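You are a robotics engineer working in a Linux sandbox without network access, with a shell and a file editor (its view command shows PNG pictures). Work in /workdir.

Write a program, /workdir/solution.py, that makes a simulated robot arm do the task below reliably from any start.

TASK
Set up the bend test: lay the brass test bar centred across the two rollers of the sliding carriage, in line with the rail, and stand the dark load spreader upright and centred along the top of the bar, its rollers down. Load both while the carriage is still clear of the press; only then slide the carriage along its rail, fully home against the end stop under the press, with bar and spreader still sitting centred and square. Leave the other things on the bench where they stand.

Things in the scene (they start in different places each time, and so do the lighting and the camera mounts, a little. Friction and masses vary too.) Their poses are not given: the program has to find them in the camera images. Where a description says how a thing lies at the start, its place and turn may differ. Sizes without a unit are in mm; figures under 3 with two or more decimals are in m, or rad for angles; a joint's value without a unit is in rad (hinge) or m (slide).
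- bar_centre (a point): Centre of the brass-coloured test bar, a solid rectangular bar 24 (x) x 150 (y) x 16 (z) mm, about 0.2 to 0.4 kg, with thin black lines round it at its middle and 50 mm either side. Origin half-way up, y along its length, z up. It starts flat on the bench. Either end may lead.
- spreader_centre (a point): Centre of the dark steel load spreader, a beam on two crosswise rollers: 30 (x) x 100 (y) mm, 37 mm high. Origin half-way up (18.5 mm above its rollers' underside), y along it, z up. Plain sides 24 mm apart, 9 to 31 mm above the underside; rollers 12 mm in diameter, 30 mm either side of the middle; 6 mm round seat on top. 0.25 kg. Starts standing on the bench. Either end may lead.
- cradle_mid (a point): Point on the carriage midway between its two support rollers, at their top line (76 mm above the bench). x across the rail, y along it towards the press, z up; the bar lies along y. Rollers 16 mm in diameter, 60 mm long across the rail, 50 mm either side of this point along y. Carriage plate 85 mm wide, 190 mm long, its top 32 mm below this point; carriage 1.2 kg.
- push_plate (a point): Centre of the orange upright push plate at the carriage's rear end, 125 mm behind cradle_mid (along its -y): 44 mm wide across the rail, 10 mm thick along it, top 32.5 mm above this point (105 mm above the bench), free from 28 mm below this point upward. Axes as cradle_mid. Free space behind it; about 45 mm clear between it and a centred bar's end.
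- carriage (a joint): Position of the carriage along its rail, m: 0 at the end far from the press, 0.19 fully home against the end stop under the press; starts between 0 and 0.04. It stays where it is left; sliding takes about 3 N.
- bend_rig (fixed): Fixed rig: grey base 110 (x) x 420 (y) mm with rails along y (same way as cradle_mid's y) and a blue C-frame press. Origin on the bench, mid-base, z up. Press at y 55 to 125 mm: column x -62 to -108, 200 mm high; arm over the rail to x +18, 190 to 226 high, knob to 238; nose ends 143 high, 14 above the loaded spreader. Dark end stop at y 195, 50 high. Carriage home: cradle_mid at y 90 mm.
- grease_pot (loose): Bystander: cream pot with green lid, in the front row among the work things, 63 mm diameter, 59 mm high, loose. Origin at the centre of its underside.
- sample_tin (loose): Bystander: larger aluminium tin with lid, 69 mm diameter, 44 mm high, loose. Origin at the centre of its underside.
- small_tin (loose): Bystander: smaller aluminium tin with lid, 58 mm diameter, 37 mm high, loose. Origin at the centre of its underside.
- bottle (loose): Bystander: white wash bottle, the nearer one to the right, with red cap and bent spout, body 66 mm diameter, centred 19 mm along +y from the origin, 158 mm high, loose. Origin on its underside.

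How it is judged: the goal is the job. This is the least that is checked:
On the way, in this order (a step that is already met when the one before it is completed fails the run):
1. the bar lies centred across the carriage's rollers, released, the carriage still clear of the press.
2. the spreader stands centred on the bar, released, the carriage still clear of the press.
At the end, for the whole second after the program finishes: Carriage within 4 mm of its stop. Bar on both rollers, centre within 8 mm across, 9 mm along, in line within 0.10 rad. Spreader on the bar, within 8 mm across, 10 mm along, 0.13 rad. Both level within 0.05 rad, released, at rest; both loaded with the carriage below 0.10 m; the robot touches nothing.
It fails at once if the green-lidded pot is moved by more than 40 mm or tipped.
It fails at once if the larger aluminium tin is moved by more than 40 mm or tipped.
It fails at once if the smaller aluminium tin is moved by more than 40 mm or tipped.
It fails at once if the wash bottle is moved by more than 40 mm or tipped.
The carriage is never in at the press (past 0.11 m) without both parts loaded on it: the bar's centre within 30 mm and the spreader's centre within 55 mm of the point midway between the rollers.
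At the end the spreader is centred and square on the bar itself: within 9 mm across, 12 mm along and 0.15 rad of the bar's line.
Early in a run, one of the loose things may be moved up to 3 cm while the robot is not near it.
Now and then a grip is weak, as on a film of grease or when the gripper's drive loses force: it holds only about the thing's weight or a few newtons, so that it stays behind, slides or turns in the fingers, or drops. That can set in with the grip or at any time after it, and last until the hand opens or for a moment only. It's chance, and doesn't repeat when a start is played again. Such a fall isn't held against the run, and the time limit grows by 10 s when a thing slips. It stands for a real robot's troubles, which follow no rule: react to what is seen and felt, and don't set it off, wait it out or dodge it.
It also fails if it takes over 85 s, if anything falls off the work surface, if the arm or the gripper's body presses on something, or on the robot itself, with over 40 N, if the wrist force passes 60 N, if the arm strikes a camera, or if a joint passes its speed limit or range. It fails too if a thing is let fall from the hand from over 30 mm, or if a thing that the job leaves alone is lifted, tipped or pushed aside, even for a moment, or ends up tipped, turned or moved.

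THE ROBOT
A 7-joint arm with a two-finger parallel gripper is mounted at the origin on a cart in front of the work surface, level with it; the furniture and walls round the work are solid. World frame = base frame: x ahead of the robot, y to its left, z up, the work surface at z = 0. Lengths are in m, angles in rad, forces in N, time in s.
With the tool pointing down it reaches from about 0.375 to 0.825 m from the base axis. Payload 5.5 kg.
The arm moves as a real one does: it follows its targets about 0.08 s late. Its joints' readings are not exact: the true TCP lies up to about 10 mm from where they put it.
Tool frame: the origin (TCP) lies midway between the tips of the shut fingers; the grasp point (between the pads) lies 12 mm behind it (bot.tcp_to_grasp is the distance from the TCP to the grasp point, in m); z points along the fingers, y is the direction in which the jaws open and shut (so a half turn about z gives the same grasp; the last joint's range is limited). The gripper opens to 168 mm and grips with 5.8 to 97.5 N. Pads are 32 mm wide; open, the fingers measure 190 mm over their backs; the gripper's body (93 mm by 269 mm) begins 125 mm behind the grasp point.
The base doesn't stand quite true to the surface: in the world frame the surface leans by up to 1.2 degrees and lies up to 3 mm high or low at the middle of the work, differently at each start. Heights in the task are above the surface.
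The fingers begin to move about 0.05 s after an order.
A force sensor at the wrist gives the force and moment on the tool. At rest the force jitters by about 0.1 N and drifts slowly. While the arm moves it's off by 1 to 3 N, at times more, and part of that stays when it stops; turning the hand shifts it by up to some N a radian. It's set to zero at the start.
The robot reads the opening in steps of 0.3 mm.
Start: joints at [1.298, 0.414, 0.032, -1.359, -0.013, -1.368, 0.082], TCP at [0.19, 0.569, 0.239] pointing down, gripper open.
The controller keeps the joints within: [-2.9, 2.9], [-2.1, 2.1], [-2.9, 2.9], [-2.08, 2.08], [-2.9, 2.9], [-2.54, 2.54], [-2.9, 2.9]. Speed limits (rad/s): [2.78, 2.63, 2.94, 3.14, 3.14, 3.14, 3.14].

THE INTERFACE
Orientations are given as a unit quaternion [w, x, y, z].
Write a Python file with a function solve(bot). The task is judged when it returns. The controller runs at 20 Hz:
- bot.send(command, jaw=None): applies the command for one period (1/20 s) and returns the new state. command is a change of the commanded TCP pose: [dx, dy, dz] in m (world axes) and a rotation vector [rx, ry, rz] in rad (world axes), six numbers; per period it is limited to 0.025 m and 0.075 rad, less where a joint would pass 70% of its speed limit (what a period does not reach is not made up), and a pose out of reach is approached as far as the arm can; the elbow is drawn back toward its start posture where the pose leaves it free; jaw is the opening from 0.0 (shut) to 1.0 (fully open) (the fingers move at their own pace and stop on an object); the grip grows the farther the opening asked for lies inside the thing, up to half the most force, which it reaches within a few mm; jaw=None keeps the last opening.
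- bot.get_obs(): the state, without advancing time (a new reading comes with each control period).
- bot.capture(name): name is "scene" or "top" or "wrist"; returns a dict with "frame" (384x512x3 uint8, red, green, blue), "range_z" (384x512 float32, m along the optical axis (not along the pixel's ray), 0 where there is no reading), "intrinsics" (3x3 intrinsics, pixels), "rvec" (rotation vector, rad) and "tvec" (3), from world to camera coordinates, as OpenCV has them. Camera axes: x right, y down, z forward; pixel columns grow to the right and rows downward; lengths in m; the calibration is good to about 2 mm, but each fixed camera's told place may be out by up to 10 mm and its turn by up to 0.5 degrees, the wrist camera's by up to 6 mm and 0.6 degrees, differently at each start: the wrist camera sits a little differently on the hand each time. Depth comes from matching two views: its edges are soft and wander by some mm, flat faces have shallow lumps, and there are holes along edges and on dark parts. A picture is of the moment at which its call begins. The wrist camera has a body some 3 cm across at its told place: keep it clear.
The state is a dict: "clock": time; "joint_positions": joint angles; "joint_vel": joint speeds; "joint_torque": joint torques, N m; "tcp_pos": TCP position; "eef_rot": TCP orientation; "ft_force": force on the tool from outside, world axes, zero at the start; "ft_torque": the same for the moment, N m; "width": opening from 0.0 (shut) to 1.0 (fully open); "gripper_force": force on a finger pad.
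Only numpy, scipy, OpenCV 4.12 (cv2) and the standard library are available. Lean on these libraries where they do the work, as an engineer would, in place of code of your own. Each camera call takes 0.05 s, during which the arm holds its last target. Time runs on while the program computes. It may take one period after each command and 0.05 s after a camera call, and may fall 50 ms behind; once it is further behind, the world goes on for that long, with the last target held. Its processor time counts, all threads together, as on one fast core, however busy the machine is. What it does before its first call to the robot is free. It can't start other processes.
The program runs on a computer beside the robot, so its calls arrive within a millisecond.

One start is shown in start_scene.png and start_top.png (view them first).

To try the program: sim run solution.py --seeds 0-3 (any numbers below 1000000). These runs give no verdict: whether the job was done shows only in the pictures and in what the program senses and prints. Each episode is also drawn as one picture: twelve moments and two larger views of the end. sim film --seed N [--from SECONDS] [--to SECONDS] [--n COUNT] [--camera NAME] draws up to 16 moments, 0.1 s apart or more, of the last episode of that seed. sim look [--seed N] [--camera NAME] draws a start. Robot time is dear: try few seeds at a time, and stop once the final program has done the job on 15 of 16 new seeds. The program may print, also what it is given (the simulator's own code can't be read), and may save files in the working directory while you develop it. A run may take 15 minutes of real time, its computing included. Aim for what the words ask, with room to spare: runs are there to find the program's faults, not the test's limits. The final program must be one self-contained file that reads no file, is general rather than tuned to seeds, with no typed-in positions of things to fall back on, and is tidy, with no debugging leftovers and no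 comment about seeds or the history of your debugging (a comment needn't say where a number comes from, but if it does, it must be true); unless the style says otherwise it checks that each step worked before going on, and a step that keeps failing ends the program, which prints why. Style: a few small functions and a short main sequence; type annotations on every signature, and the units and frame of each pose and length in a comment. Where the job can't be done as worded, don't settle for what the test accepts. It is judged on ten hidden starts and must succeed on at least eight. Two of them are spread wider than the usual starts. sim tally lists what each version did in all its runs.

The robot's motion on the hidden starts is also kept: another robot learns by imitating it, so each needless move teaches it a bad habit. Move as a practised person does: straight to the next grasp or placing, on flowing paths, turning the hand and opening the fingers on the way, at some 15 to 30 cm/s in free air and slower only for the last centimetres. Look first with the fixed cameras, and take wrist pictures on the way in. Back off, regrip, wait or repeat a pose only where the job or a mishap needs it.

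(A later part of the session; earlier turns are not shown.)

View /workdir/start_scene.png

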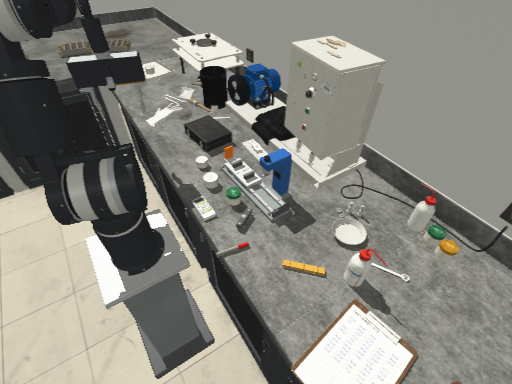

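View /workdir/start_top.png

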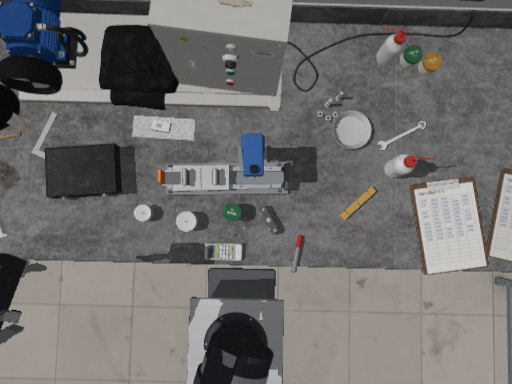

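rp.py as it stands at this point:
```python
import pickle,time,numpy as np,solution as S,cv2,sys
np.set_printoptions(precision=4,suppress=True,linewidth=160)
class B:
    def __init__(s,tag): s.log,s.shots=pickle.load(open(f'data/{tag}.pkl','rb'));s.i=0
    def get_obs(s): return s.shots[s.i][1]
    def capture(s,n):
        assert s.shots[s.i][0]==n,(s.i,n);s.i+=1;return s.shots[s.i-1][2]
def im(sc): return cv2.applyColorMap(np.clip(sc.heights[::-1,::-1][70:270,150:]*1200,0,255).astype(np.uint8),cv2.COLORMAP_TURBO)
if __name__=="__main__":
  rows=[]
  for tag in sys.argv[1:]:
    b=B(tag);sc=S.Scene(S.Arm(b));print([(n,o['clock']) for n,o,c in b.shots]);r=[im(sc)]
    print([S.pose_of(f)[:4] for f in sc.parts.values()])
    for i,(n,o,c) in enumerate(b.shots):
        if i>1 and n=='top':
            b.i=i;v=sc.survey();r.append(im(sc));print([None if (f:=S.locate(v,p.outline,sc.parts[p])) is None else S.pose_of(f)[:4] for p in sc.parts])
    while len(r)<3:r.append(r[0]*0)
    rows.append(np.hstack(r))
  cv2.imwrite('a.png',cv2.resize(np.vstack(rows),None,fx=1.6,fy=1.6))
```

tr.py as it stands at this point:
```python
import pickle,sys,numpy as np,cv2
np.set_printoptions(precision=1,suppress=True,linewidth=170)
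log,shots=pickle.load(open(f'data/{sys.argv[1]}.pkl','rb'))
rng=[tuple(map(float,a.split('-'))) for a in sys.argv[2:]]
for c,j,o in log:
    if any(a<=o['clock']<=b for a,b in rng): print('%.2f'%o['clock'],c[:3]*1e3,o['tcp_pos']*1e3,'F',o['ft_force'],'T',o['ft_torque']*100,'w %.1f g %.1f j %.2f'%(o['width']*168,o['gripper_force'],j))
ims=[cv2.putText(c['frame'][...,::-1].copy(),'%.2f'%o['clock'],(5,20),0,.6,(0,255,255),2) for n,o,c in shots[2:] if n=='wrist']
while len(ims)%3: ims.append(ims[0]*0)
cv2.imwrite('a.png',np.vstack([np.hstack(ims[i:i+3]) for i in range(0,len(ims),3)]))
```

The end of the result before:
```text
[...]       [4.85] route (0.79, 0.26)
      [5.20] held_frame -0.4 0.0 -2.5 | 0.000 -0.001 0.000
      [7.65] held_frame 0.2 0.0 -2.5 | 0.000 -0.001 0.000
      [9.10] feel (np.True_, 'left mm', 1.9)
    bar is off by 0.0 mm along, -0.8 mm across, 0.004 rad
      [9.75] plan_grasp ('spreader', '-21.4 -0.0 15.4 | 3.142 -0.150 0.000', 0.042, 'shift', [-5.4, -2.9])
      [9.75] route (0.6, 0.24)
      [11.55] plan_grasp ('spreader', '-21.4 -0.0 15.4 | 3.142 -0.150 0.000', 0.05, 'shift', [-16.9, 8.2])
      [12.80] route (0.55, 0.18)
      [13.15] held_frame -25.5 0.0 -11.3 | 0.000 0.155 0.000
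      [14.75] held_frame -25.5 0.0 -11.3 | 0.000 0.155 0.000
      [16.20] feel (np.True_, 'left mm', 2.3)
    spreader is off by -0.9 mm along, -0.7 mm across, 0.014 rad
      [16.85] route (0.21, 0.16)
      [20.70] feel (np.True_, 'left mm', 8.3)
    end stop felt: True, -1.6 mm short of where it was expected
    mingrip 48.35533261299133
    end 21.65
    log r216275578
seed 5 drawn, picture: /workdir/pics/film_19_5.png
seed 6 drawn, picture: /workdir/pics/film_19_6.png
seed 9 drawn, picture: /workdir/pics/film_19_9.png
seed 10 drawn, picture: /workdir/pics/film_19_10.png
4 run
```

```bash
cd /workdir; cat > rp4.py <<'E'
from rp import *
def im(sc): return cv2.applyColorMap(np.clip(sc.heights[::-1,::-1][70:270,70:460]*1200,0,255).astype(np.uint8),cv2.COLORMAP_TURBO)
r=[]
for tag,k in(('r216269533',3),('r216275578',3)):
    b=B(tag);sc=S.Scene(S.Arm(b));print([(n,o['clock']) for n,o,c in b.shots]);a=im(sc);print([S.pose_of(f)[:4] for f in sc.parts.values()])
    sc.glance(S.BAR);S.sight(sc,S.BAR,False);print(S.pose_of(sc.parts[S.BAR]));c=im(sc);b.i=5;sc.find_cradle(sc.look(True));sc.find_cradle(sc.look());sc.erase(S.SPREADER);print(sc.shift)
    d=im(sc)
    if k==3 and tag[-1]=='8': S.sight(sc,S.SPREADER,False);d=im(sc)
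    r.append(np.hstack([a,c,d]))
cv2.imwrite('b.png',cv2.resize(np.vstack(r),None,fx=1.6,fy=1.6))
E
python3 rp4.py; python3 tr.py r216269533; python3 - <<'E'
import pickle,numpy as np
log,_=pickle.load(open('/workdir/data/r216277973.pkl','rb'))
for c,j,o in log:
    if abs(o['joint_vel']).max()>1.3: print(o['clock'],o['joint_vel'].round(2),o['joint_positions'].round(2),o['tcp_pos'].round(2))
E
python3 -c "
import pickle;log,_=pickle.load(open('/workdir/data/r216275578.pkl','rb'))
print([(round(o['clock'],2),o['ft_force'].round(0).tolist()) for c,j,o in log if abs(o['ft_force']).max()>10])"
```

View /workdir/b.png

View /workdir/pics/film_19_9.png

```text
[('wrist', 0.0), ('top', 0.05), ('top', 1.35), ('wrist', 2.7), ('wrist', 4.3), ('wrist', 5.15), ('wrist', 7.1), ('wrist', 7.6), ('wrist', 8.25), ('top', 8.3)]
[array([ 0.4608, -0.0168,  0.    ,  1.9309]), array([0.5025, 0.6101, 0.    , 1.6132])]
[ 0.4309 -0.0005  0.      1.9794  0.      0.    ]
[-0.0145 -0.0029  0.    ]
[('wrist', 0.0), ('top', 0.05), ('top', 2.2), ('wrist', 3.6), ('wrist', 5.2), ('wrist', 7.65), ('wrist', 9.75), ('wrist', 11.55), ('wrist', 13.15), ('wrist', 14.75), ('wrist', 16.85)]
[array([ 0.4487, -0.2407,  0.    , -2.8855]), array([ 0.4153, -0.1002,  0.    , -2.9569])]
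[ 0.4474 -0.2405  0.     -2.8767  0.      0.    ]
[-0.0054 -0.0029  0.    ]
6.5 [ 0.57 -0.36 -0.18 -0.24 -0.12  0.27  1.32] [-0.62  0.35 -0.21 -1.78  0.43 -0.96 -1.38] [ 0.43 -0.31  0.13]
6.55 [ 0.6  -0.35 -0.18 -0.22 -0.16  0.27  1.37] [-0.59  0.33 -0.22 -1.79  0.42 -0.95 -1.31] [ 0.44 -0.31  0.13]
6.6 [ 0.63 -0.34 -0.18 -0.21 -0.21  0.26  1.43] [-0.56  0.31 -0.22 -1.8   0.41 -0.93 -1.24] [ 0.44 -0.3   0.14]
6.65 [ 0.66 -0.33 -0.18 -0.19 -0.25  0.25  1.48] [-0.52  0.29 -0.23 -1.81  0.4  -0.92 -1.17] [ 0.44 -0.3   0.14]
6.7 [ 0.68 -0.32 -0.18 -0.17 -0.3   0.25  1.54] [-0.49  0.28 -0.24 -1.82  0.39 -0.91 -1.1 ] [ 0.45 -0.29  0.15]
6.75 [ 0.71 -0.3  -0.18 -0.16 -0.35  0.23  1.6 ] [-0.46  0.26 -0.25 -1.83  0.37 -0.9  -1.02] [ 0.45 -0.29  0.15]
6.8 [ 0.73 -0.29 -0.18 -0.14 -0.4   0.21  1.65] [-0.42  0.25 -0.26 -1.83  0.35 -0.89 -0.94] [ 0.46 -0.28  0.16]
6.85 [ 0.75 -0.28 -0.17 -0.12 -0.45  0.19  1.71] [-0.38  0.23 -0.27 -1.84  0.33 -0.88 -0.85] [ 0.46 -0.27  0.16]
6.9 [ 0.77 -0.26 -0.16 -0.1  -0.5   0.17  1.76] [-0.34  0.22 -0.28 -1.85  0.31 -0.87 -0.76] [ 0.46 -0.27  0.17]
6.95 [ 0.77 -0.24 -0.15 -0.08 -0.54  0.14  1.81] [-0.31  0.21 -0.29 -1.85  0.28 -0.86 -0.68] [ 0.47 -0.26  0.18]
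7.0 [ 0.78 -0.22 -0.14 -0.06 -0.58  0.1   1.84] [-0.27  0.2  -0.29 -1.85  0.25 -0.85 -0.58] [ 0.47 -0.26  0.18]
7.05 [ 0.77 -0.2  -0.13 -0.03 -0.61  0.07  1.87] [-0.23  0.18 -0.3  -1.86  0.22 -0.85 -0.49] [ 0.47 -0.25  0.19]
7.1 [ 0.76 -0.17 -0.11 -0.01 -0.63  0.02  1.89] [-0.19  0.18 -0.31 -1.86  0.19 -0.85 -0.4 ] [ 0.48 -0.25  0.19]
7.15 [ 0.75 -0.15 -0.09 -0.   -0.65 -0.    1.9 ] [-0.15  0.17 -0.31 -1.86  0.16 -0.85 -0.3 ] [ 0.48 -0.24  0.2 ]
7.2 [ 0.73 -0.13 -0.07  0.   -0.65  0.    1.9 ] [-0.12  0.16 -0.31 -1.86  0.13 -0.85 -0.21] [ 0.49 -0.23  0.2 ]
7.25 [ 0.7  -0.1  -0.05  0.03 -0.65 -0.07  1.89] [-0.08  0.15 -0.32 -1.86  0.09 -0.85 -0.11] [ 0.49 -0.23  0.2 ]
7.3 [ 0.67 -0.08 -0.03  0.09 -0.63 -0.17  1.86] [-0.05  0.15 -0.32 -1.85  0.06 -0.85 -0.02] [ 0.49 -0.22  0.21]
7.35 [ 0.63 -0.05 -0.01  0.13 -0.61 -0.22  1.83] [-0.01  0.15 -0.32 -1.85  0.03 -0.86  0.08] [ 0.5  -0.22  0.21]
7.4 [ 0.6  -0.02  0.    0.17 -0.58 -0.26  1.79] [ 0.02  0.14 -0.32 -1.84  0.   -0.88  0.17] [ 0.5  -0.21  0.22]
7.45 [ 0.56  0.   -0.    0.2  -0.54 -0.31  1.74] [ 0.05  0.14 -0.32 -1.83 -0.03 -0.89  0.25] [ 0.5  -0.2   0.22]
7.5 [ 0.52  0.    0.01  0.23 -0.5  -0.35  1.69] [ 0.07  0.14 -0.32 -1.82 -0.05 -0.91  0.34] [ 0.51 -0.2   0.23]
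7.55 [ 0.48  0.02  0.04  0.26 -0.46 -0.39  1.63] [ 0.1   0.14 -0.32 -1.81 -0.08 -0.92  0.42] [ 0.51 -0.19  0.24]
7.6 [ 0.44  0.06  0.07  0.3  -0.42 -0.42  1.57] [ 0.12  0.15 -0.32 -1.79 -0.1  -0.94  0.5 ] [ 0.51 -0.19  0.24]
7.65 [ 0.41  0.1   0.1   0.33 -0.37 -0.45  1.52] [ 0.14  0.15 -0.31 -1.78 -0.12 -0.97  0.58] [ 0.52 -0.18  0.25]
7.7 [ 0.38  0.13  0.11  0.36 -0.33 -0.47  1.47] [ 0.16  0.16 -0.31 -1.76 -0.14 -0.99  0.66] [ 0.52 -0.18  0.25]
7.75 [ 0.35  0.17  0.11  0.38 -0.29 -0.49  1.42] [ 0.18  0.16 -0.3  -1.74 -0.15 -1.01  0.73] [ 0.53 -0.17  0.26]
7.8 [ 0.33  0.2   0.11  0.41 -0.25 -0.5   1.38] [ 0.2   0.17 -0.3  -1.72 -0.17 -1.04  0.8 ] [ 0.53 -0.16  0.26]
7.85 [ 0.3   0.23  0.11  0.42 -0.21 -0.5   1.35] [ 0.21  0.18 -0.29 -1.7  -0.18 -1.06  0.87] [ 0.53 -0.16  0.27]
7.9 [ 0.28  0.26  0.1   0.43 -0.18 -0.49  1.32] [ 0.23  0.2  -0.29 -1.68 -0.19 -1.09  0.93] [ 0.54 -0.15  0.27]
[(4.8, [-5.0, 7.0, 38.0]), (4.85, [-2.0, 3.0, 17.0]), (4.9, [1.0, 1.0, 10.0]), (9.1, [-2.0, 2.0, 25.0]), (9.15, [-0.0, 2.0, 27.0]), (16.25, [-2.0, -0.0, 14.0]), (20.7, [1.0, 13.0, 4.0]), (20.75, [2.0, 13.0, -2.0])]
```

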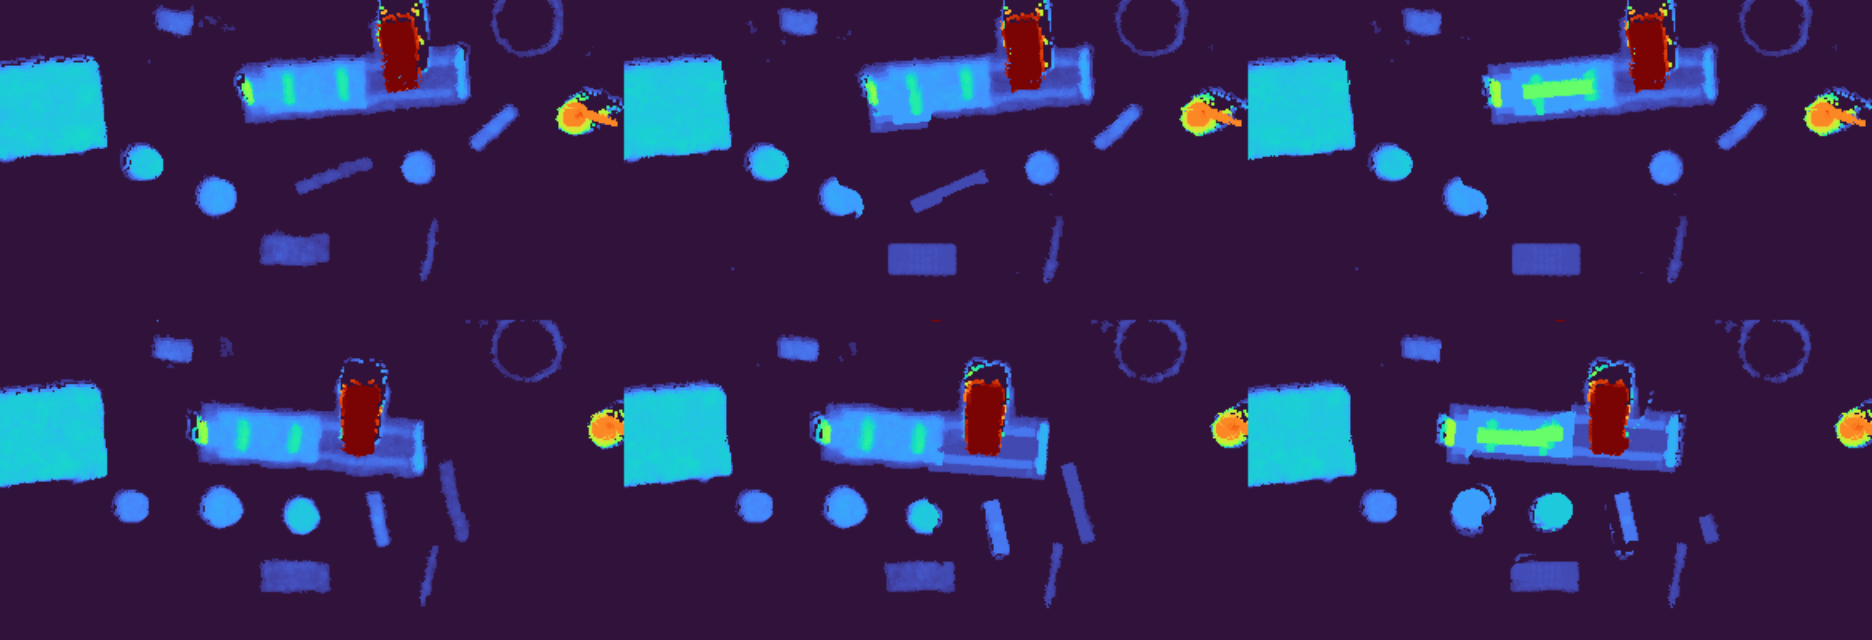

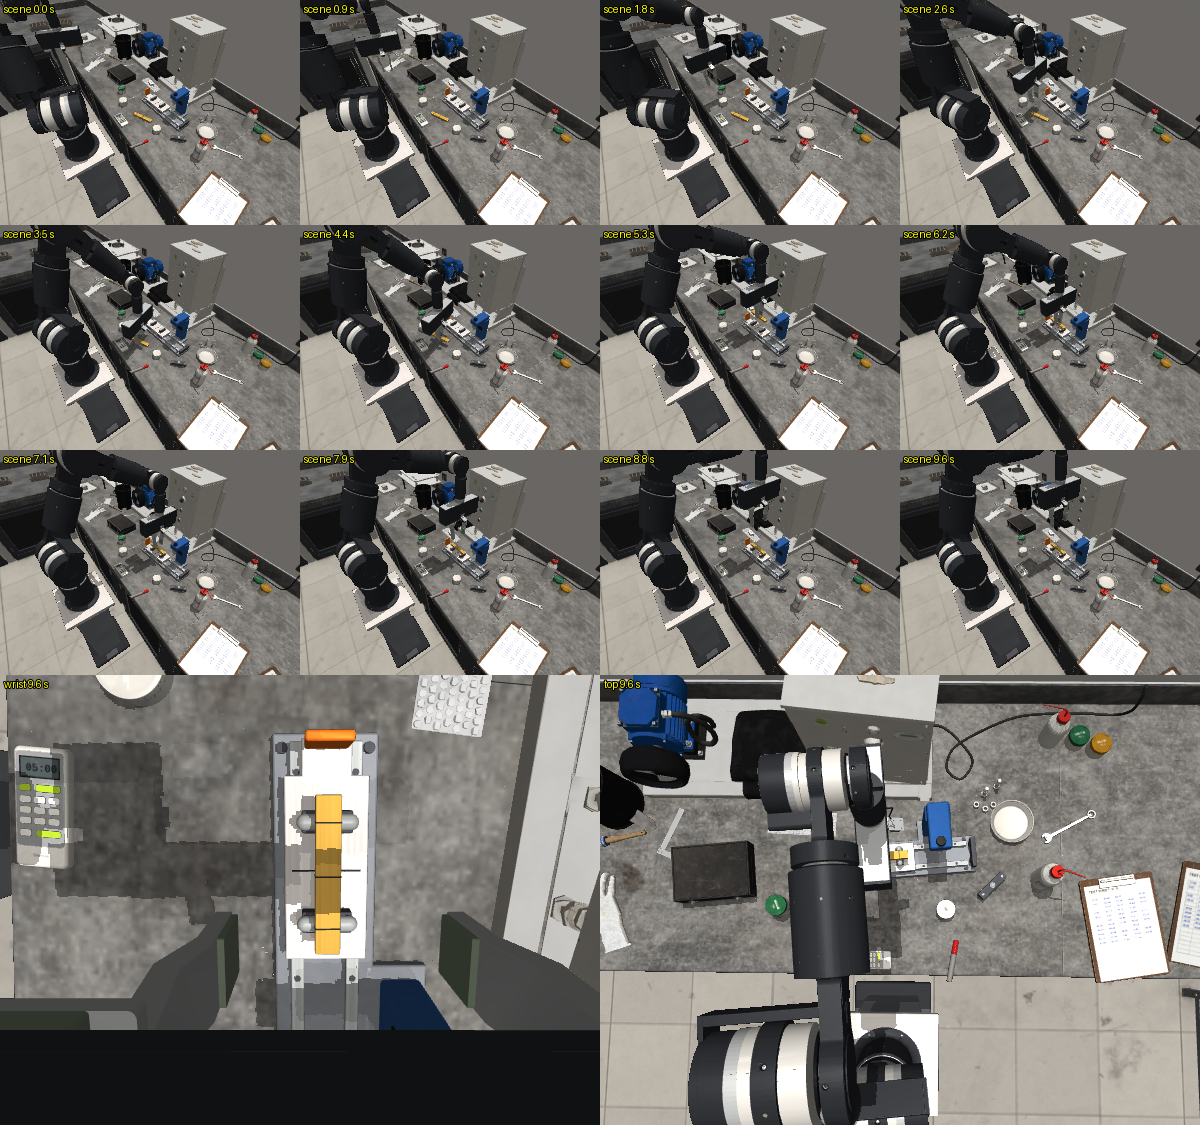

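```bash
cd /workdir; python3 tr.py r216275578 4.4-5.0 8.7-9.25; cat > rp5.py <<'E'
from rp import *
import glob
for f in sorted(glob.glob('data/r*.pkl')):
    b=B(f[5:-4]);sc=S.Scene(S.Arm(b));b.i=1;v=sc.survey();h=v.points[...,2];brass=S.coloured(v,*S.BRASS)
    bench=np.median(v.hsv[abs(h)<.004],0);print(f,bench)
    for part in(S.BAR,S.SPREADER):
        m=(abs(h-part.top)<.01)&(brass if part is S.BAR else ~brass)&(np.hypot(v.points[...,0],v.points[...,1])<.9)
        n,l=cv2.connectedComponents(m.astype(np.uint8))
        for i in range(1,n):
            p=v.points[l==i]
            if len(p)<30: continue
            g,L,W=S.extent(p)
            if abs(L-part.length)+abs(W-.024)<.06:
                print('   ',part.name,g[:2,3],np.array([L,W,np.median(p[:,2]),p[:,2].std(),S.fit_solid(p,part)[0]])*1e3,np.median(v.hsv[l==i],0),S.locate(v,part.outline,g,.01) is not None)
E
python3 rp5.py
```

```text
4.40 [-0.  -0.  -2.1] [ 445.8 -241.7    6.2] F [ 0.1  0.4 -0.1] T [ 4.3 -6.9  0.5] w 50.2 g 0.0 j 0.30
4.45 [-0.  -0.  -1.8] [ 445.7 -241.6    3.7] F [-0.1 -0.7 -0.2] T [ 0.5 -4.2  0.1] w 50.2 g 0.0 j 0.30
4.50 [-0.  -0.  -1.5] [ 445.6 -241.7    1.7] F [-0.7 -0.3 -0.2] T [-0.4 -3.4  0.3] w 50.2 g 0.0 j 0.30
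4.55 [-0.  -0.  -0.9] [ 445.4 -241.8   -0.1] F [-0.  -0.4 -0.1] T [-1.2 -4.9  0.1] w 50.2 g 0.0 j 0.30
4.60 [0. 0. 0.] [ 445.2 -241.8   -1.4] F [ 0.4 -0.7 -0.5] T [-0.8 -5.3  0.1] w 50.2 g 0.0 j 0.00
4.65 [0. 0. 0.] [ 445.  -241.8   -2.1] F [-0.1 -0.6  0.1] T [-1.  -3.8 -0.2] w 45.2 g 0.0 j 0.00
4.70 [0. 0. 0.] [ 444.7 -241.8   -2.5] F [-0.2 -0.3 -0.2] T [-1.3 -4.3 -0.1] w 36.5 g 0.0 j 0.00
4.75 [0. 0. 0.] [ 444.5 -241.9   -3. ] F [ 2.3 -6.4 -0.9] T [-90.1 -31.1   1.3] w 26.3 g 0.2 j 0.00
4.80 [0. 0. 0.] [ 444.5 -241.9   -3.1] F [-4.5  7.3 37.8] T [202.9 129.2  -0. ] w 23.8 g 48.8 j 0.00
4.85 [0. 0. 0.] [ 444.6 -242.    -3.1] F [-1.8  3.5 16.7] T [89.2 51.2 -0.7] w 23.8 g 48.8 j 0.00
4.90 [-0.   0.   1.5] [ 444.6 -242.    -3.1] F [ 0.9  0.7 10.3] T [ 13.4 -38.5  -0.8] w 23.8 g 48.8 j 0.00
4.95 [-0.  0.  3.] [ 444.6 -242.    -2.8] F [ 0.5  0.3 -3.4] T [ 0.4 -8.2 -0.7] w 23.8 g 48.7 j 0.00
5.00 [-0.   0.   4.5] [ 445.  -242.4   -1.5] F [ 1.2 -0.8 -3.7] T [-11.8 -29.8  -0.9] w 23.8 g 48.7 j 0.00
8.70 [ 0.   0.  -0.5] [565.4 100.1  76.3] F [-0.3 -0.1 -2.3] T [-0.1 -6.  -0.4] w 23.8 g 48.7 j 0.00
8.75 [ 0.   0.  -0.5] [565.3 100.1  75.7] F [-0.3 -0.3 -2.7] T [ 0.4 -6.2 -0.4] w 23.8 g 48.7 j 0.00
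8.80 [ 0.   0.  -0.4] [565.3 100.1  75.2] F [-0.3 -0.4 -2.8] T [ 1.3 -6.  -1.3] w 23.8 g 48.7 j 0.00
8.85 [ 0.   0.  -0.4] [565.2 100.1  74.6] F [-0.4  0.  -2.8] T [-0.1 -5.6 -0.6] w 23.8 g 48.7 j 0.00
8.90 [ 0.   0.  -0.4] [565.2 100.1  74.2] F [-0.5  0.  -2.6] T [ 1.  -6.6 -0.4] w 23.8 g 48.7 j 0.00
8.95 [ 0.   0.  -0.4] [565.1 100.1  73.7] F [-0.4 -0.2 -2.6] T [ 0.4 -5.2 -0.7] w 23.8 g 48.7 j 0.00
9.00 [ 0.   0.  -0.4] [565.1 100.1  73.3] F [-0.3  0.1 -2.4] T [ 0.5 -6.2 -0.7] w 23.8 g 48.7 j 0.00
9.05 [ 0.   0.  -0.4] [565.1 100.1  72.9] F [-0.1 -0.  -2.5] T [ 0.4 -6.  -0.4] w 23.8 g 48.7 j 0.00
9.10 [ 0.   0.  -0.4] [565.1 100.1  72.7] F [-1.6  2.3 25.3] T [71.6 49.3 -2.4] w 23.8 g 48.8 j 0.00
9.15 [0.2 0.2 1.3] [565.1 100.1  72.7] F [-0.3  2.2 26.5] T [63.1 16.8 -4.3] w 23.8 g 48.8 j 0.30
9.20 [0. 0. 0.] [564.8 100.2  72.6] F [1.3 0.4 1.8] T [  7.  -21.2  -0.8] w 28.5 g 0.0 j 0.30
9.25 [0. 0. 0.] [564.6 100.2  72.6] F [0.6 0.1 1.2] T [  4.6 -11.5  -0.6] w 37.5 g 0.0 j 0.30
data/r215684387.pkl [ 12.   9. 120.]
    bar [0.4655 0.0868] [151.8855  23.1617  14.335    2.3651   1.2007] [ 22. 122. 220.] True
    spreader [0.7388 0.279 ] [59.072  31.3146 26.3704  2.4152  1.3929] [ 18.   7. 220.] False
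    spreader [0.5388 0.2434] [96.5296 18.5985 28.8785  2.6096  0.9192] [113.  19. 116.] True
    spreader [ 0.482  -0.4778] [66.4491 25.1856 31.7828  5.8062  1.957 ] [ 20.   9. 134.] False
    spreader [0.4886 0.586 ] [101.531    3.7732  31.6755   5.5146   0.6612] [17. 15. 40.] False
data/r215788362.pkl [ 13.  15. 126.]
    bar [ 0.3793 -0.417 ] [144.4088  22.9697  13.0949   2.1219   1.0354] [ 31. 109. 194.] True
    spreader [0.7338 0.2735] [53.0773 31.7689 26.5523  2.394   1.3428] [113.  14. 204.] False
    spreader [0.6266 0.4183] [90.5129  3.791  30.5491  6.2493  0.7924] [90. 32. 15.] False
    spreader [ 0.595  -0.4402] [63.875  18.5242 31.4569  5.4564  1.5535] [18. 17. 72.] False
    spreader [ 0.4471 -0.2256] [99.2737 23.3957 29.1921  3.4905  1.144 ] [130.  10. 103.] True
    spreader [0.4148 0.1886] [76.9696 35.1236 31.9089  6.0912  1.6183] [54. 33. 77.] False
data/r215792747.pkl [140.   5. 111.]
    bar [ 0.4023 -0.3764] [148.6378  23.2129  13.6342   2.7136   1.1837] [ 24. 116. 176.] True
    spreader [0.8418 0.036 ] [74.6687  8.3998 37.728   2.4988  1.2035] [140.   3. 148.] False
    spreader [0.7933 0.3599] [115.2848   3.0704  33.5157   5.4761   1.1227] [142.5   7.   72.5] False
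    spreader [0.7312 0.2742] [61.5631 28.4761 25.8745  2.0037  1.2195] [126.   7. 182.] False
    spreader [ 0.5141 -0.4352] [61.546  19.9199 32.2499  6.1154  1.8336] [120.    4.5  83. ] False
    spreader [0.5059 0.211 ] [94.2166 22.4109 30.0855  3.1878  1.0208] [128.  20.  94.] True
    spreader [ 0.075  -0.0301] [62.4997  5.5007 31.1269  6.1655  1.0866] [120.  16.  32.] False
data/r215811695.pkl [150.   4. 115.]
    bar [ 0.4791 -0.4063] [148.298   24.8785  14.8403   3.0265   1.2174] [ 20. 130. 190.] True
    spreader [0.7299 0.2684] [65.6948 33.1152 27.5336  2.8381  1.6606] [  0.   4. 210.] False
    spreader [0.6077 0.1769] [82.9502 22.9478 33.8298  6.7005  1.7616] [120.   5. 181.] False
    spreader [0.5448 0.4007] [79.5178  3.9248 29.9852  6.0001  0.809 ] [120.   20.5  20. ] False
    spreader [ 0.5073 -0.4776] [63.6184 22.4679 29.6634  5.7252  1.9565] [  0.   3. 100.] False
    spreader [0.4929 0.4521] [70.5036  6.3162 31.5926  5.5811  1.2322] [15.  13.5 43.5] True
    spreader [0.4778 0.5904] [86.9924  5.9863 28.7178  6.306   1.0999] [97.5 10.  64. ] False
    spreader [0.3524 0.3972] [97.717  22.3096 29.9351  3.5047  1.1555] [116.  17.  96.] True
    spreader [ 0.058  -0.0685] [99.8166 15.9571 22.8287  4.9648  1.5511] [113.  35.  27.] False
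data/r215816350.pkl [ 15.   6. 129.]
    bar [0.4341 0.2679] [143.9296  25.3624  14.8908   2.7014   1.2629] [ 25. 120. 199.] True
    spreader [0.7275 0.2791] [57.6961 29.1657 24.561   1.6665  1.029 ] [111.  10. 208.] False
    spreader [ 0.5072 -0.4832] [69.7101 28.3649 28.2445  5.7345  1.9051] [30.  6. 87.] False
    spreader [ 0.4297 -0.0771] [94.0949 20.6801 28.1809  2.7039  1.2537] [100.  13. 112.] True
    spreader [ 0.0648 -0.0222] [82.604  12.157  30.9799  5.712   1.8899] [105.  60.  18.] False
data/r215849467.pkl [ 12.   5. 106.]
    bar [0.4449 0.2507] [147.494   24.2209  14.4432   2.7299   1.1779] [ 27. 115. 186.] True
    spreader [0.8509 0.1737] [61.737   9.2648 39.4976  1.4961  0.7531] [120.   2. 142.] False
    spreader [0.8507 0.0177] [85.2431  7.2871 35.8207  1.8338  1.1558] [120.    2.5 132.5] False
    spreader [0.7349 0.2805] [58.5687 32.0889 26.5121  2.1791  1.2713] [120.   5. 190.] False
    spreader [0.5652 0.4158] [152.4629  20.5556  30.4958   5.3665   5.0504] [78. 36. 13.] False
    spreader [ 0.5481 -0.5033] [73.458  27.9927 30.8867  5.4176  2.2579] [15.  4. 72.] False
    spreader [ 0.4712 -0.4477] [91.6754 24.5601 28.8999  2.9234  1.0845] [114.  18.  88.] True
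    spreader [ 0.4249 -0.0076] [77.7783 28.3443 35.4106  6.5419  2.1953] [120.   4. 183.] False
    spreader [ 0.3775 -0.0085] [73.5734 23.7476 34.5485  6.1542  2.0002] [114.   5. 166.] False
    spreader [ 0.0714 -0.0331] [99.3846 13.9868 28.8288  6.3124  1.9439] [108.  51.  14.] False
data/r215860238.pkl [ 15.  22. 132.]
    bar [ 0.4765 -0.2459] [151.1526  23.8038  15.0703   3.0702   1.3251] [ 25.5 122.  197. ] True
    spreader [0.8465 0.0472] [63.9696  7.8695 37.871   2.0231  0.9614] [117.5   4.  154. ] False
    spreader [0.7338 0.2715] [60.7122 29.2556 25.8127  2.1966  1.223 ] [111.  18. 213.] False
    spreader [0.5876 0.4107] [127.3547   4.2803  31.272    4.9344   1.8371] [90. 39. 15.] False
    spreader [ 0.5572 -0.4817] [63.83   23.1815 30.6047  5.864   2.0647] [17. 23. 96.] False
    spreader [ 0.3518 -0.2911] [98.4968 23.4855 28.6058  3.2403  1.1926] [ 45.   3. 103.] True
    spreader [ 0.0729 -0.0137] [109.8517  23.4208  29.711    6.1338   2.3133] [105.  39.  17.] False
data/r216269533.pkl [ 12.   6. 121.]
    bar [ 0.4607 -0.0155] [145.613   23.3499  13.2601   2.6943   1.1529] [ 24. 121. 201.] True
    spreader [0.8101 0.3495] [80.9055  2.2568 32.3655  5.0593  0.4969] [60. 21. 14.] False
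    spreader [0.7458 0.2785] [57.8264 33.0565 26.2525  2.2872  1.6104] [120.   5. 206.] False
    spreader [ 0.6614 -0.2309] [102.7389  51.2673  27.5222   5.2577   4.1417] [111.  13. 136.] False
    spreader [ 0.5611 -0.4478] [72.0296 32.9255 30.4431  5.5364  2.2201] [17.5  6.5 84.5] False
    spreader [ 0.5475 -0.3131] [96.1583 21.8701 29.2263  3.2093  1.1807] [116.  18. 101.] True
    spreader [0.495  0.6221] [98.711  27.0672 33.0911  6.8226  1.2081] [15. 10. 74.] True
    spreader [ 0.0837 -0.019 ] [101.7501  19.5186  29.7301   5.179    1.786 ] [114.  39.  26.] False
data/r216275578.pkl [ 10.  10. 120.]
    bar [ 0.4501 -0.2399] [146.506   25.0526  13.7136   2.4161   1.0445] [ 23. 117. 222.] True
    spreader [0.7297 0.2814] [61.7822 31.857  26.698   2.345   1.25  ] [ 13.   10.  209.5] False
    spreader [ 0.5778 -0.5071] [76.8382 31.4388 31.8877  5.9669  2.1559] [ 15.  12. 111.] False
    spreader [ 0.4154 -0.1   ] [95.0954 21.7724 28.6659  3.3063  1.5175] [113.   8. 115.] True
    spreader [ 0.0738 -0.0044] [113.7948  24.7629  29.6127   5.1552   2.5123] [135.   10.   51.5] False
data/r216277973.pkl [140.   5. 111.]
    bar [ 0.4023 -0.3764] [148.6378  23.2129  13.6342   2.7136   1.1837] [ 24. 116. 176.] True
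    spreader [0.8418 0.036 ] [74.6687  8.3998 37.728   2.4988  1.2035] [140.   3. 148.] False
    spreader [0.7933 0.3599] [115.2848   3.0704  33.5157   5.4761   1.1227] [142.5   7.   72.5] False
    spreader [0.7312 0.2742] [61.5631 28.4761 25.8745  2.0037  1.2195] [126.   7. 182.] False
    spreader [ 0.5141 -0.4352] [61.546  19.9199 32.2499  6.1154  1.8336] [120.    4.5  83. ] False
    spreader [0.5059 0.211 ] [94.2166 22.4109 30.0855  3.1878  1.0208] [128.  20.  94.] True
    spreader [ 0.075  -0.0301] [62.4997  5.5007 31.1269  6.1655  1.0866] [120.  16.  32.] False
data/r216282346.pkl [ 13.  15. 126.]
    bar [ 0.3793 -0.417 ] [144.4088  22.9697  13.0949   2.1219   1.0354] [ 31. 109. 194.] True
    spreader [0.7338 0.2735] [53.0773 31.7689 26.5523  2.394   1.3428] [113.  14. 204.] False
    spreader [0.6266 0.4183] [90.5129  3.791  30.5491  6.2493  0.7924] [90. 32. 15.] False
    spreader [ 0.595  -0.4402] [63.875  18.5242 31.4569  5.4564  1.5535] [18. 17. 72.] False
    spreader [ 0.4471 -0.2256] [99.2737 23.3957 29.1921  3.4905  1.144 ] [130.  10. 103.] True
    spreader [0.4148 0.1886] [76.9696 35.1236 31.9089  6.0912  1.6183] [54. 33. 77.] False
```

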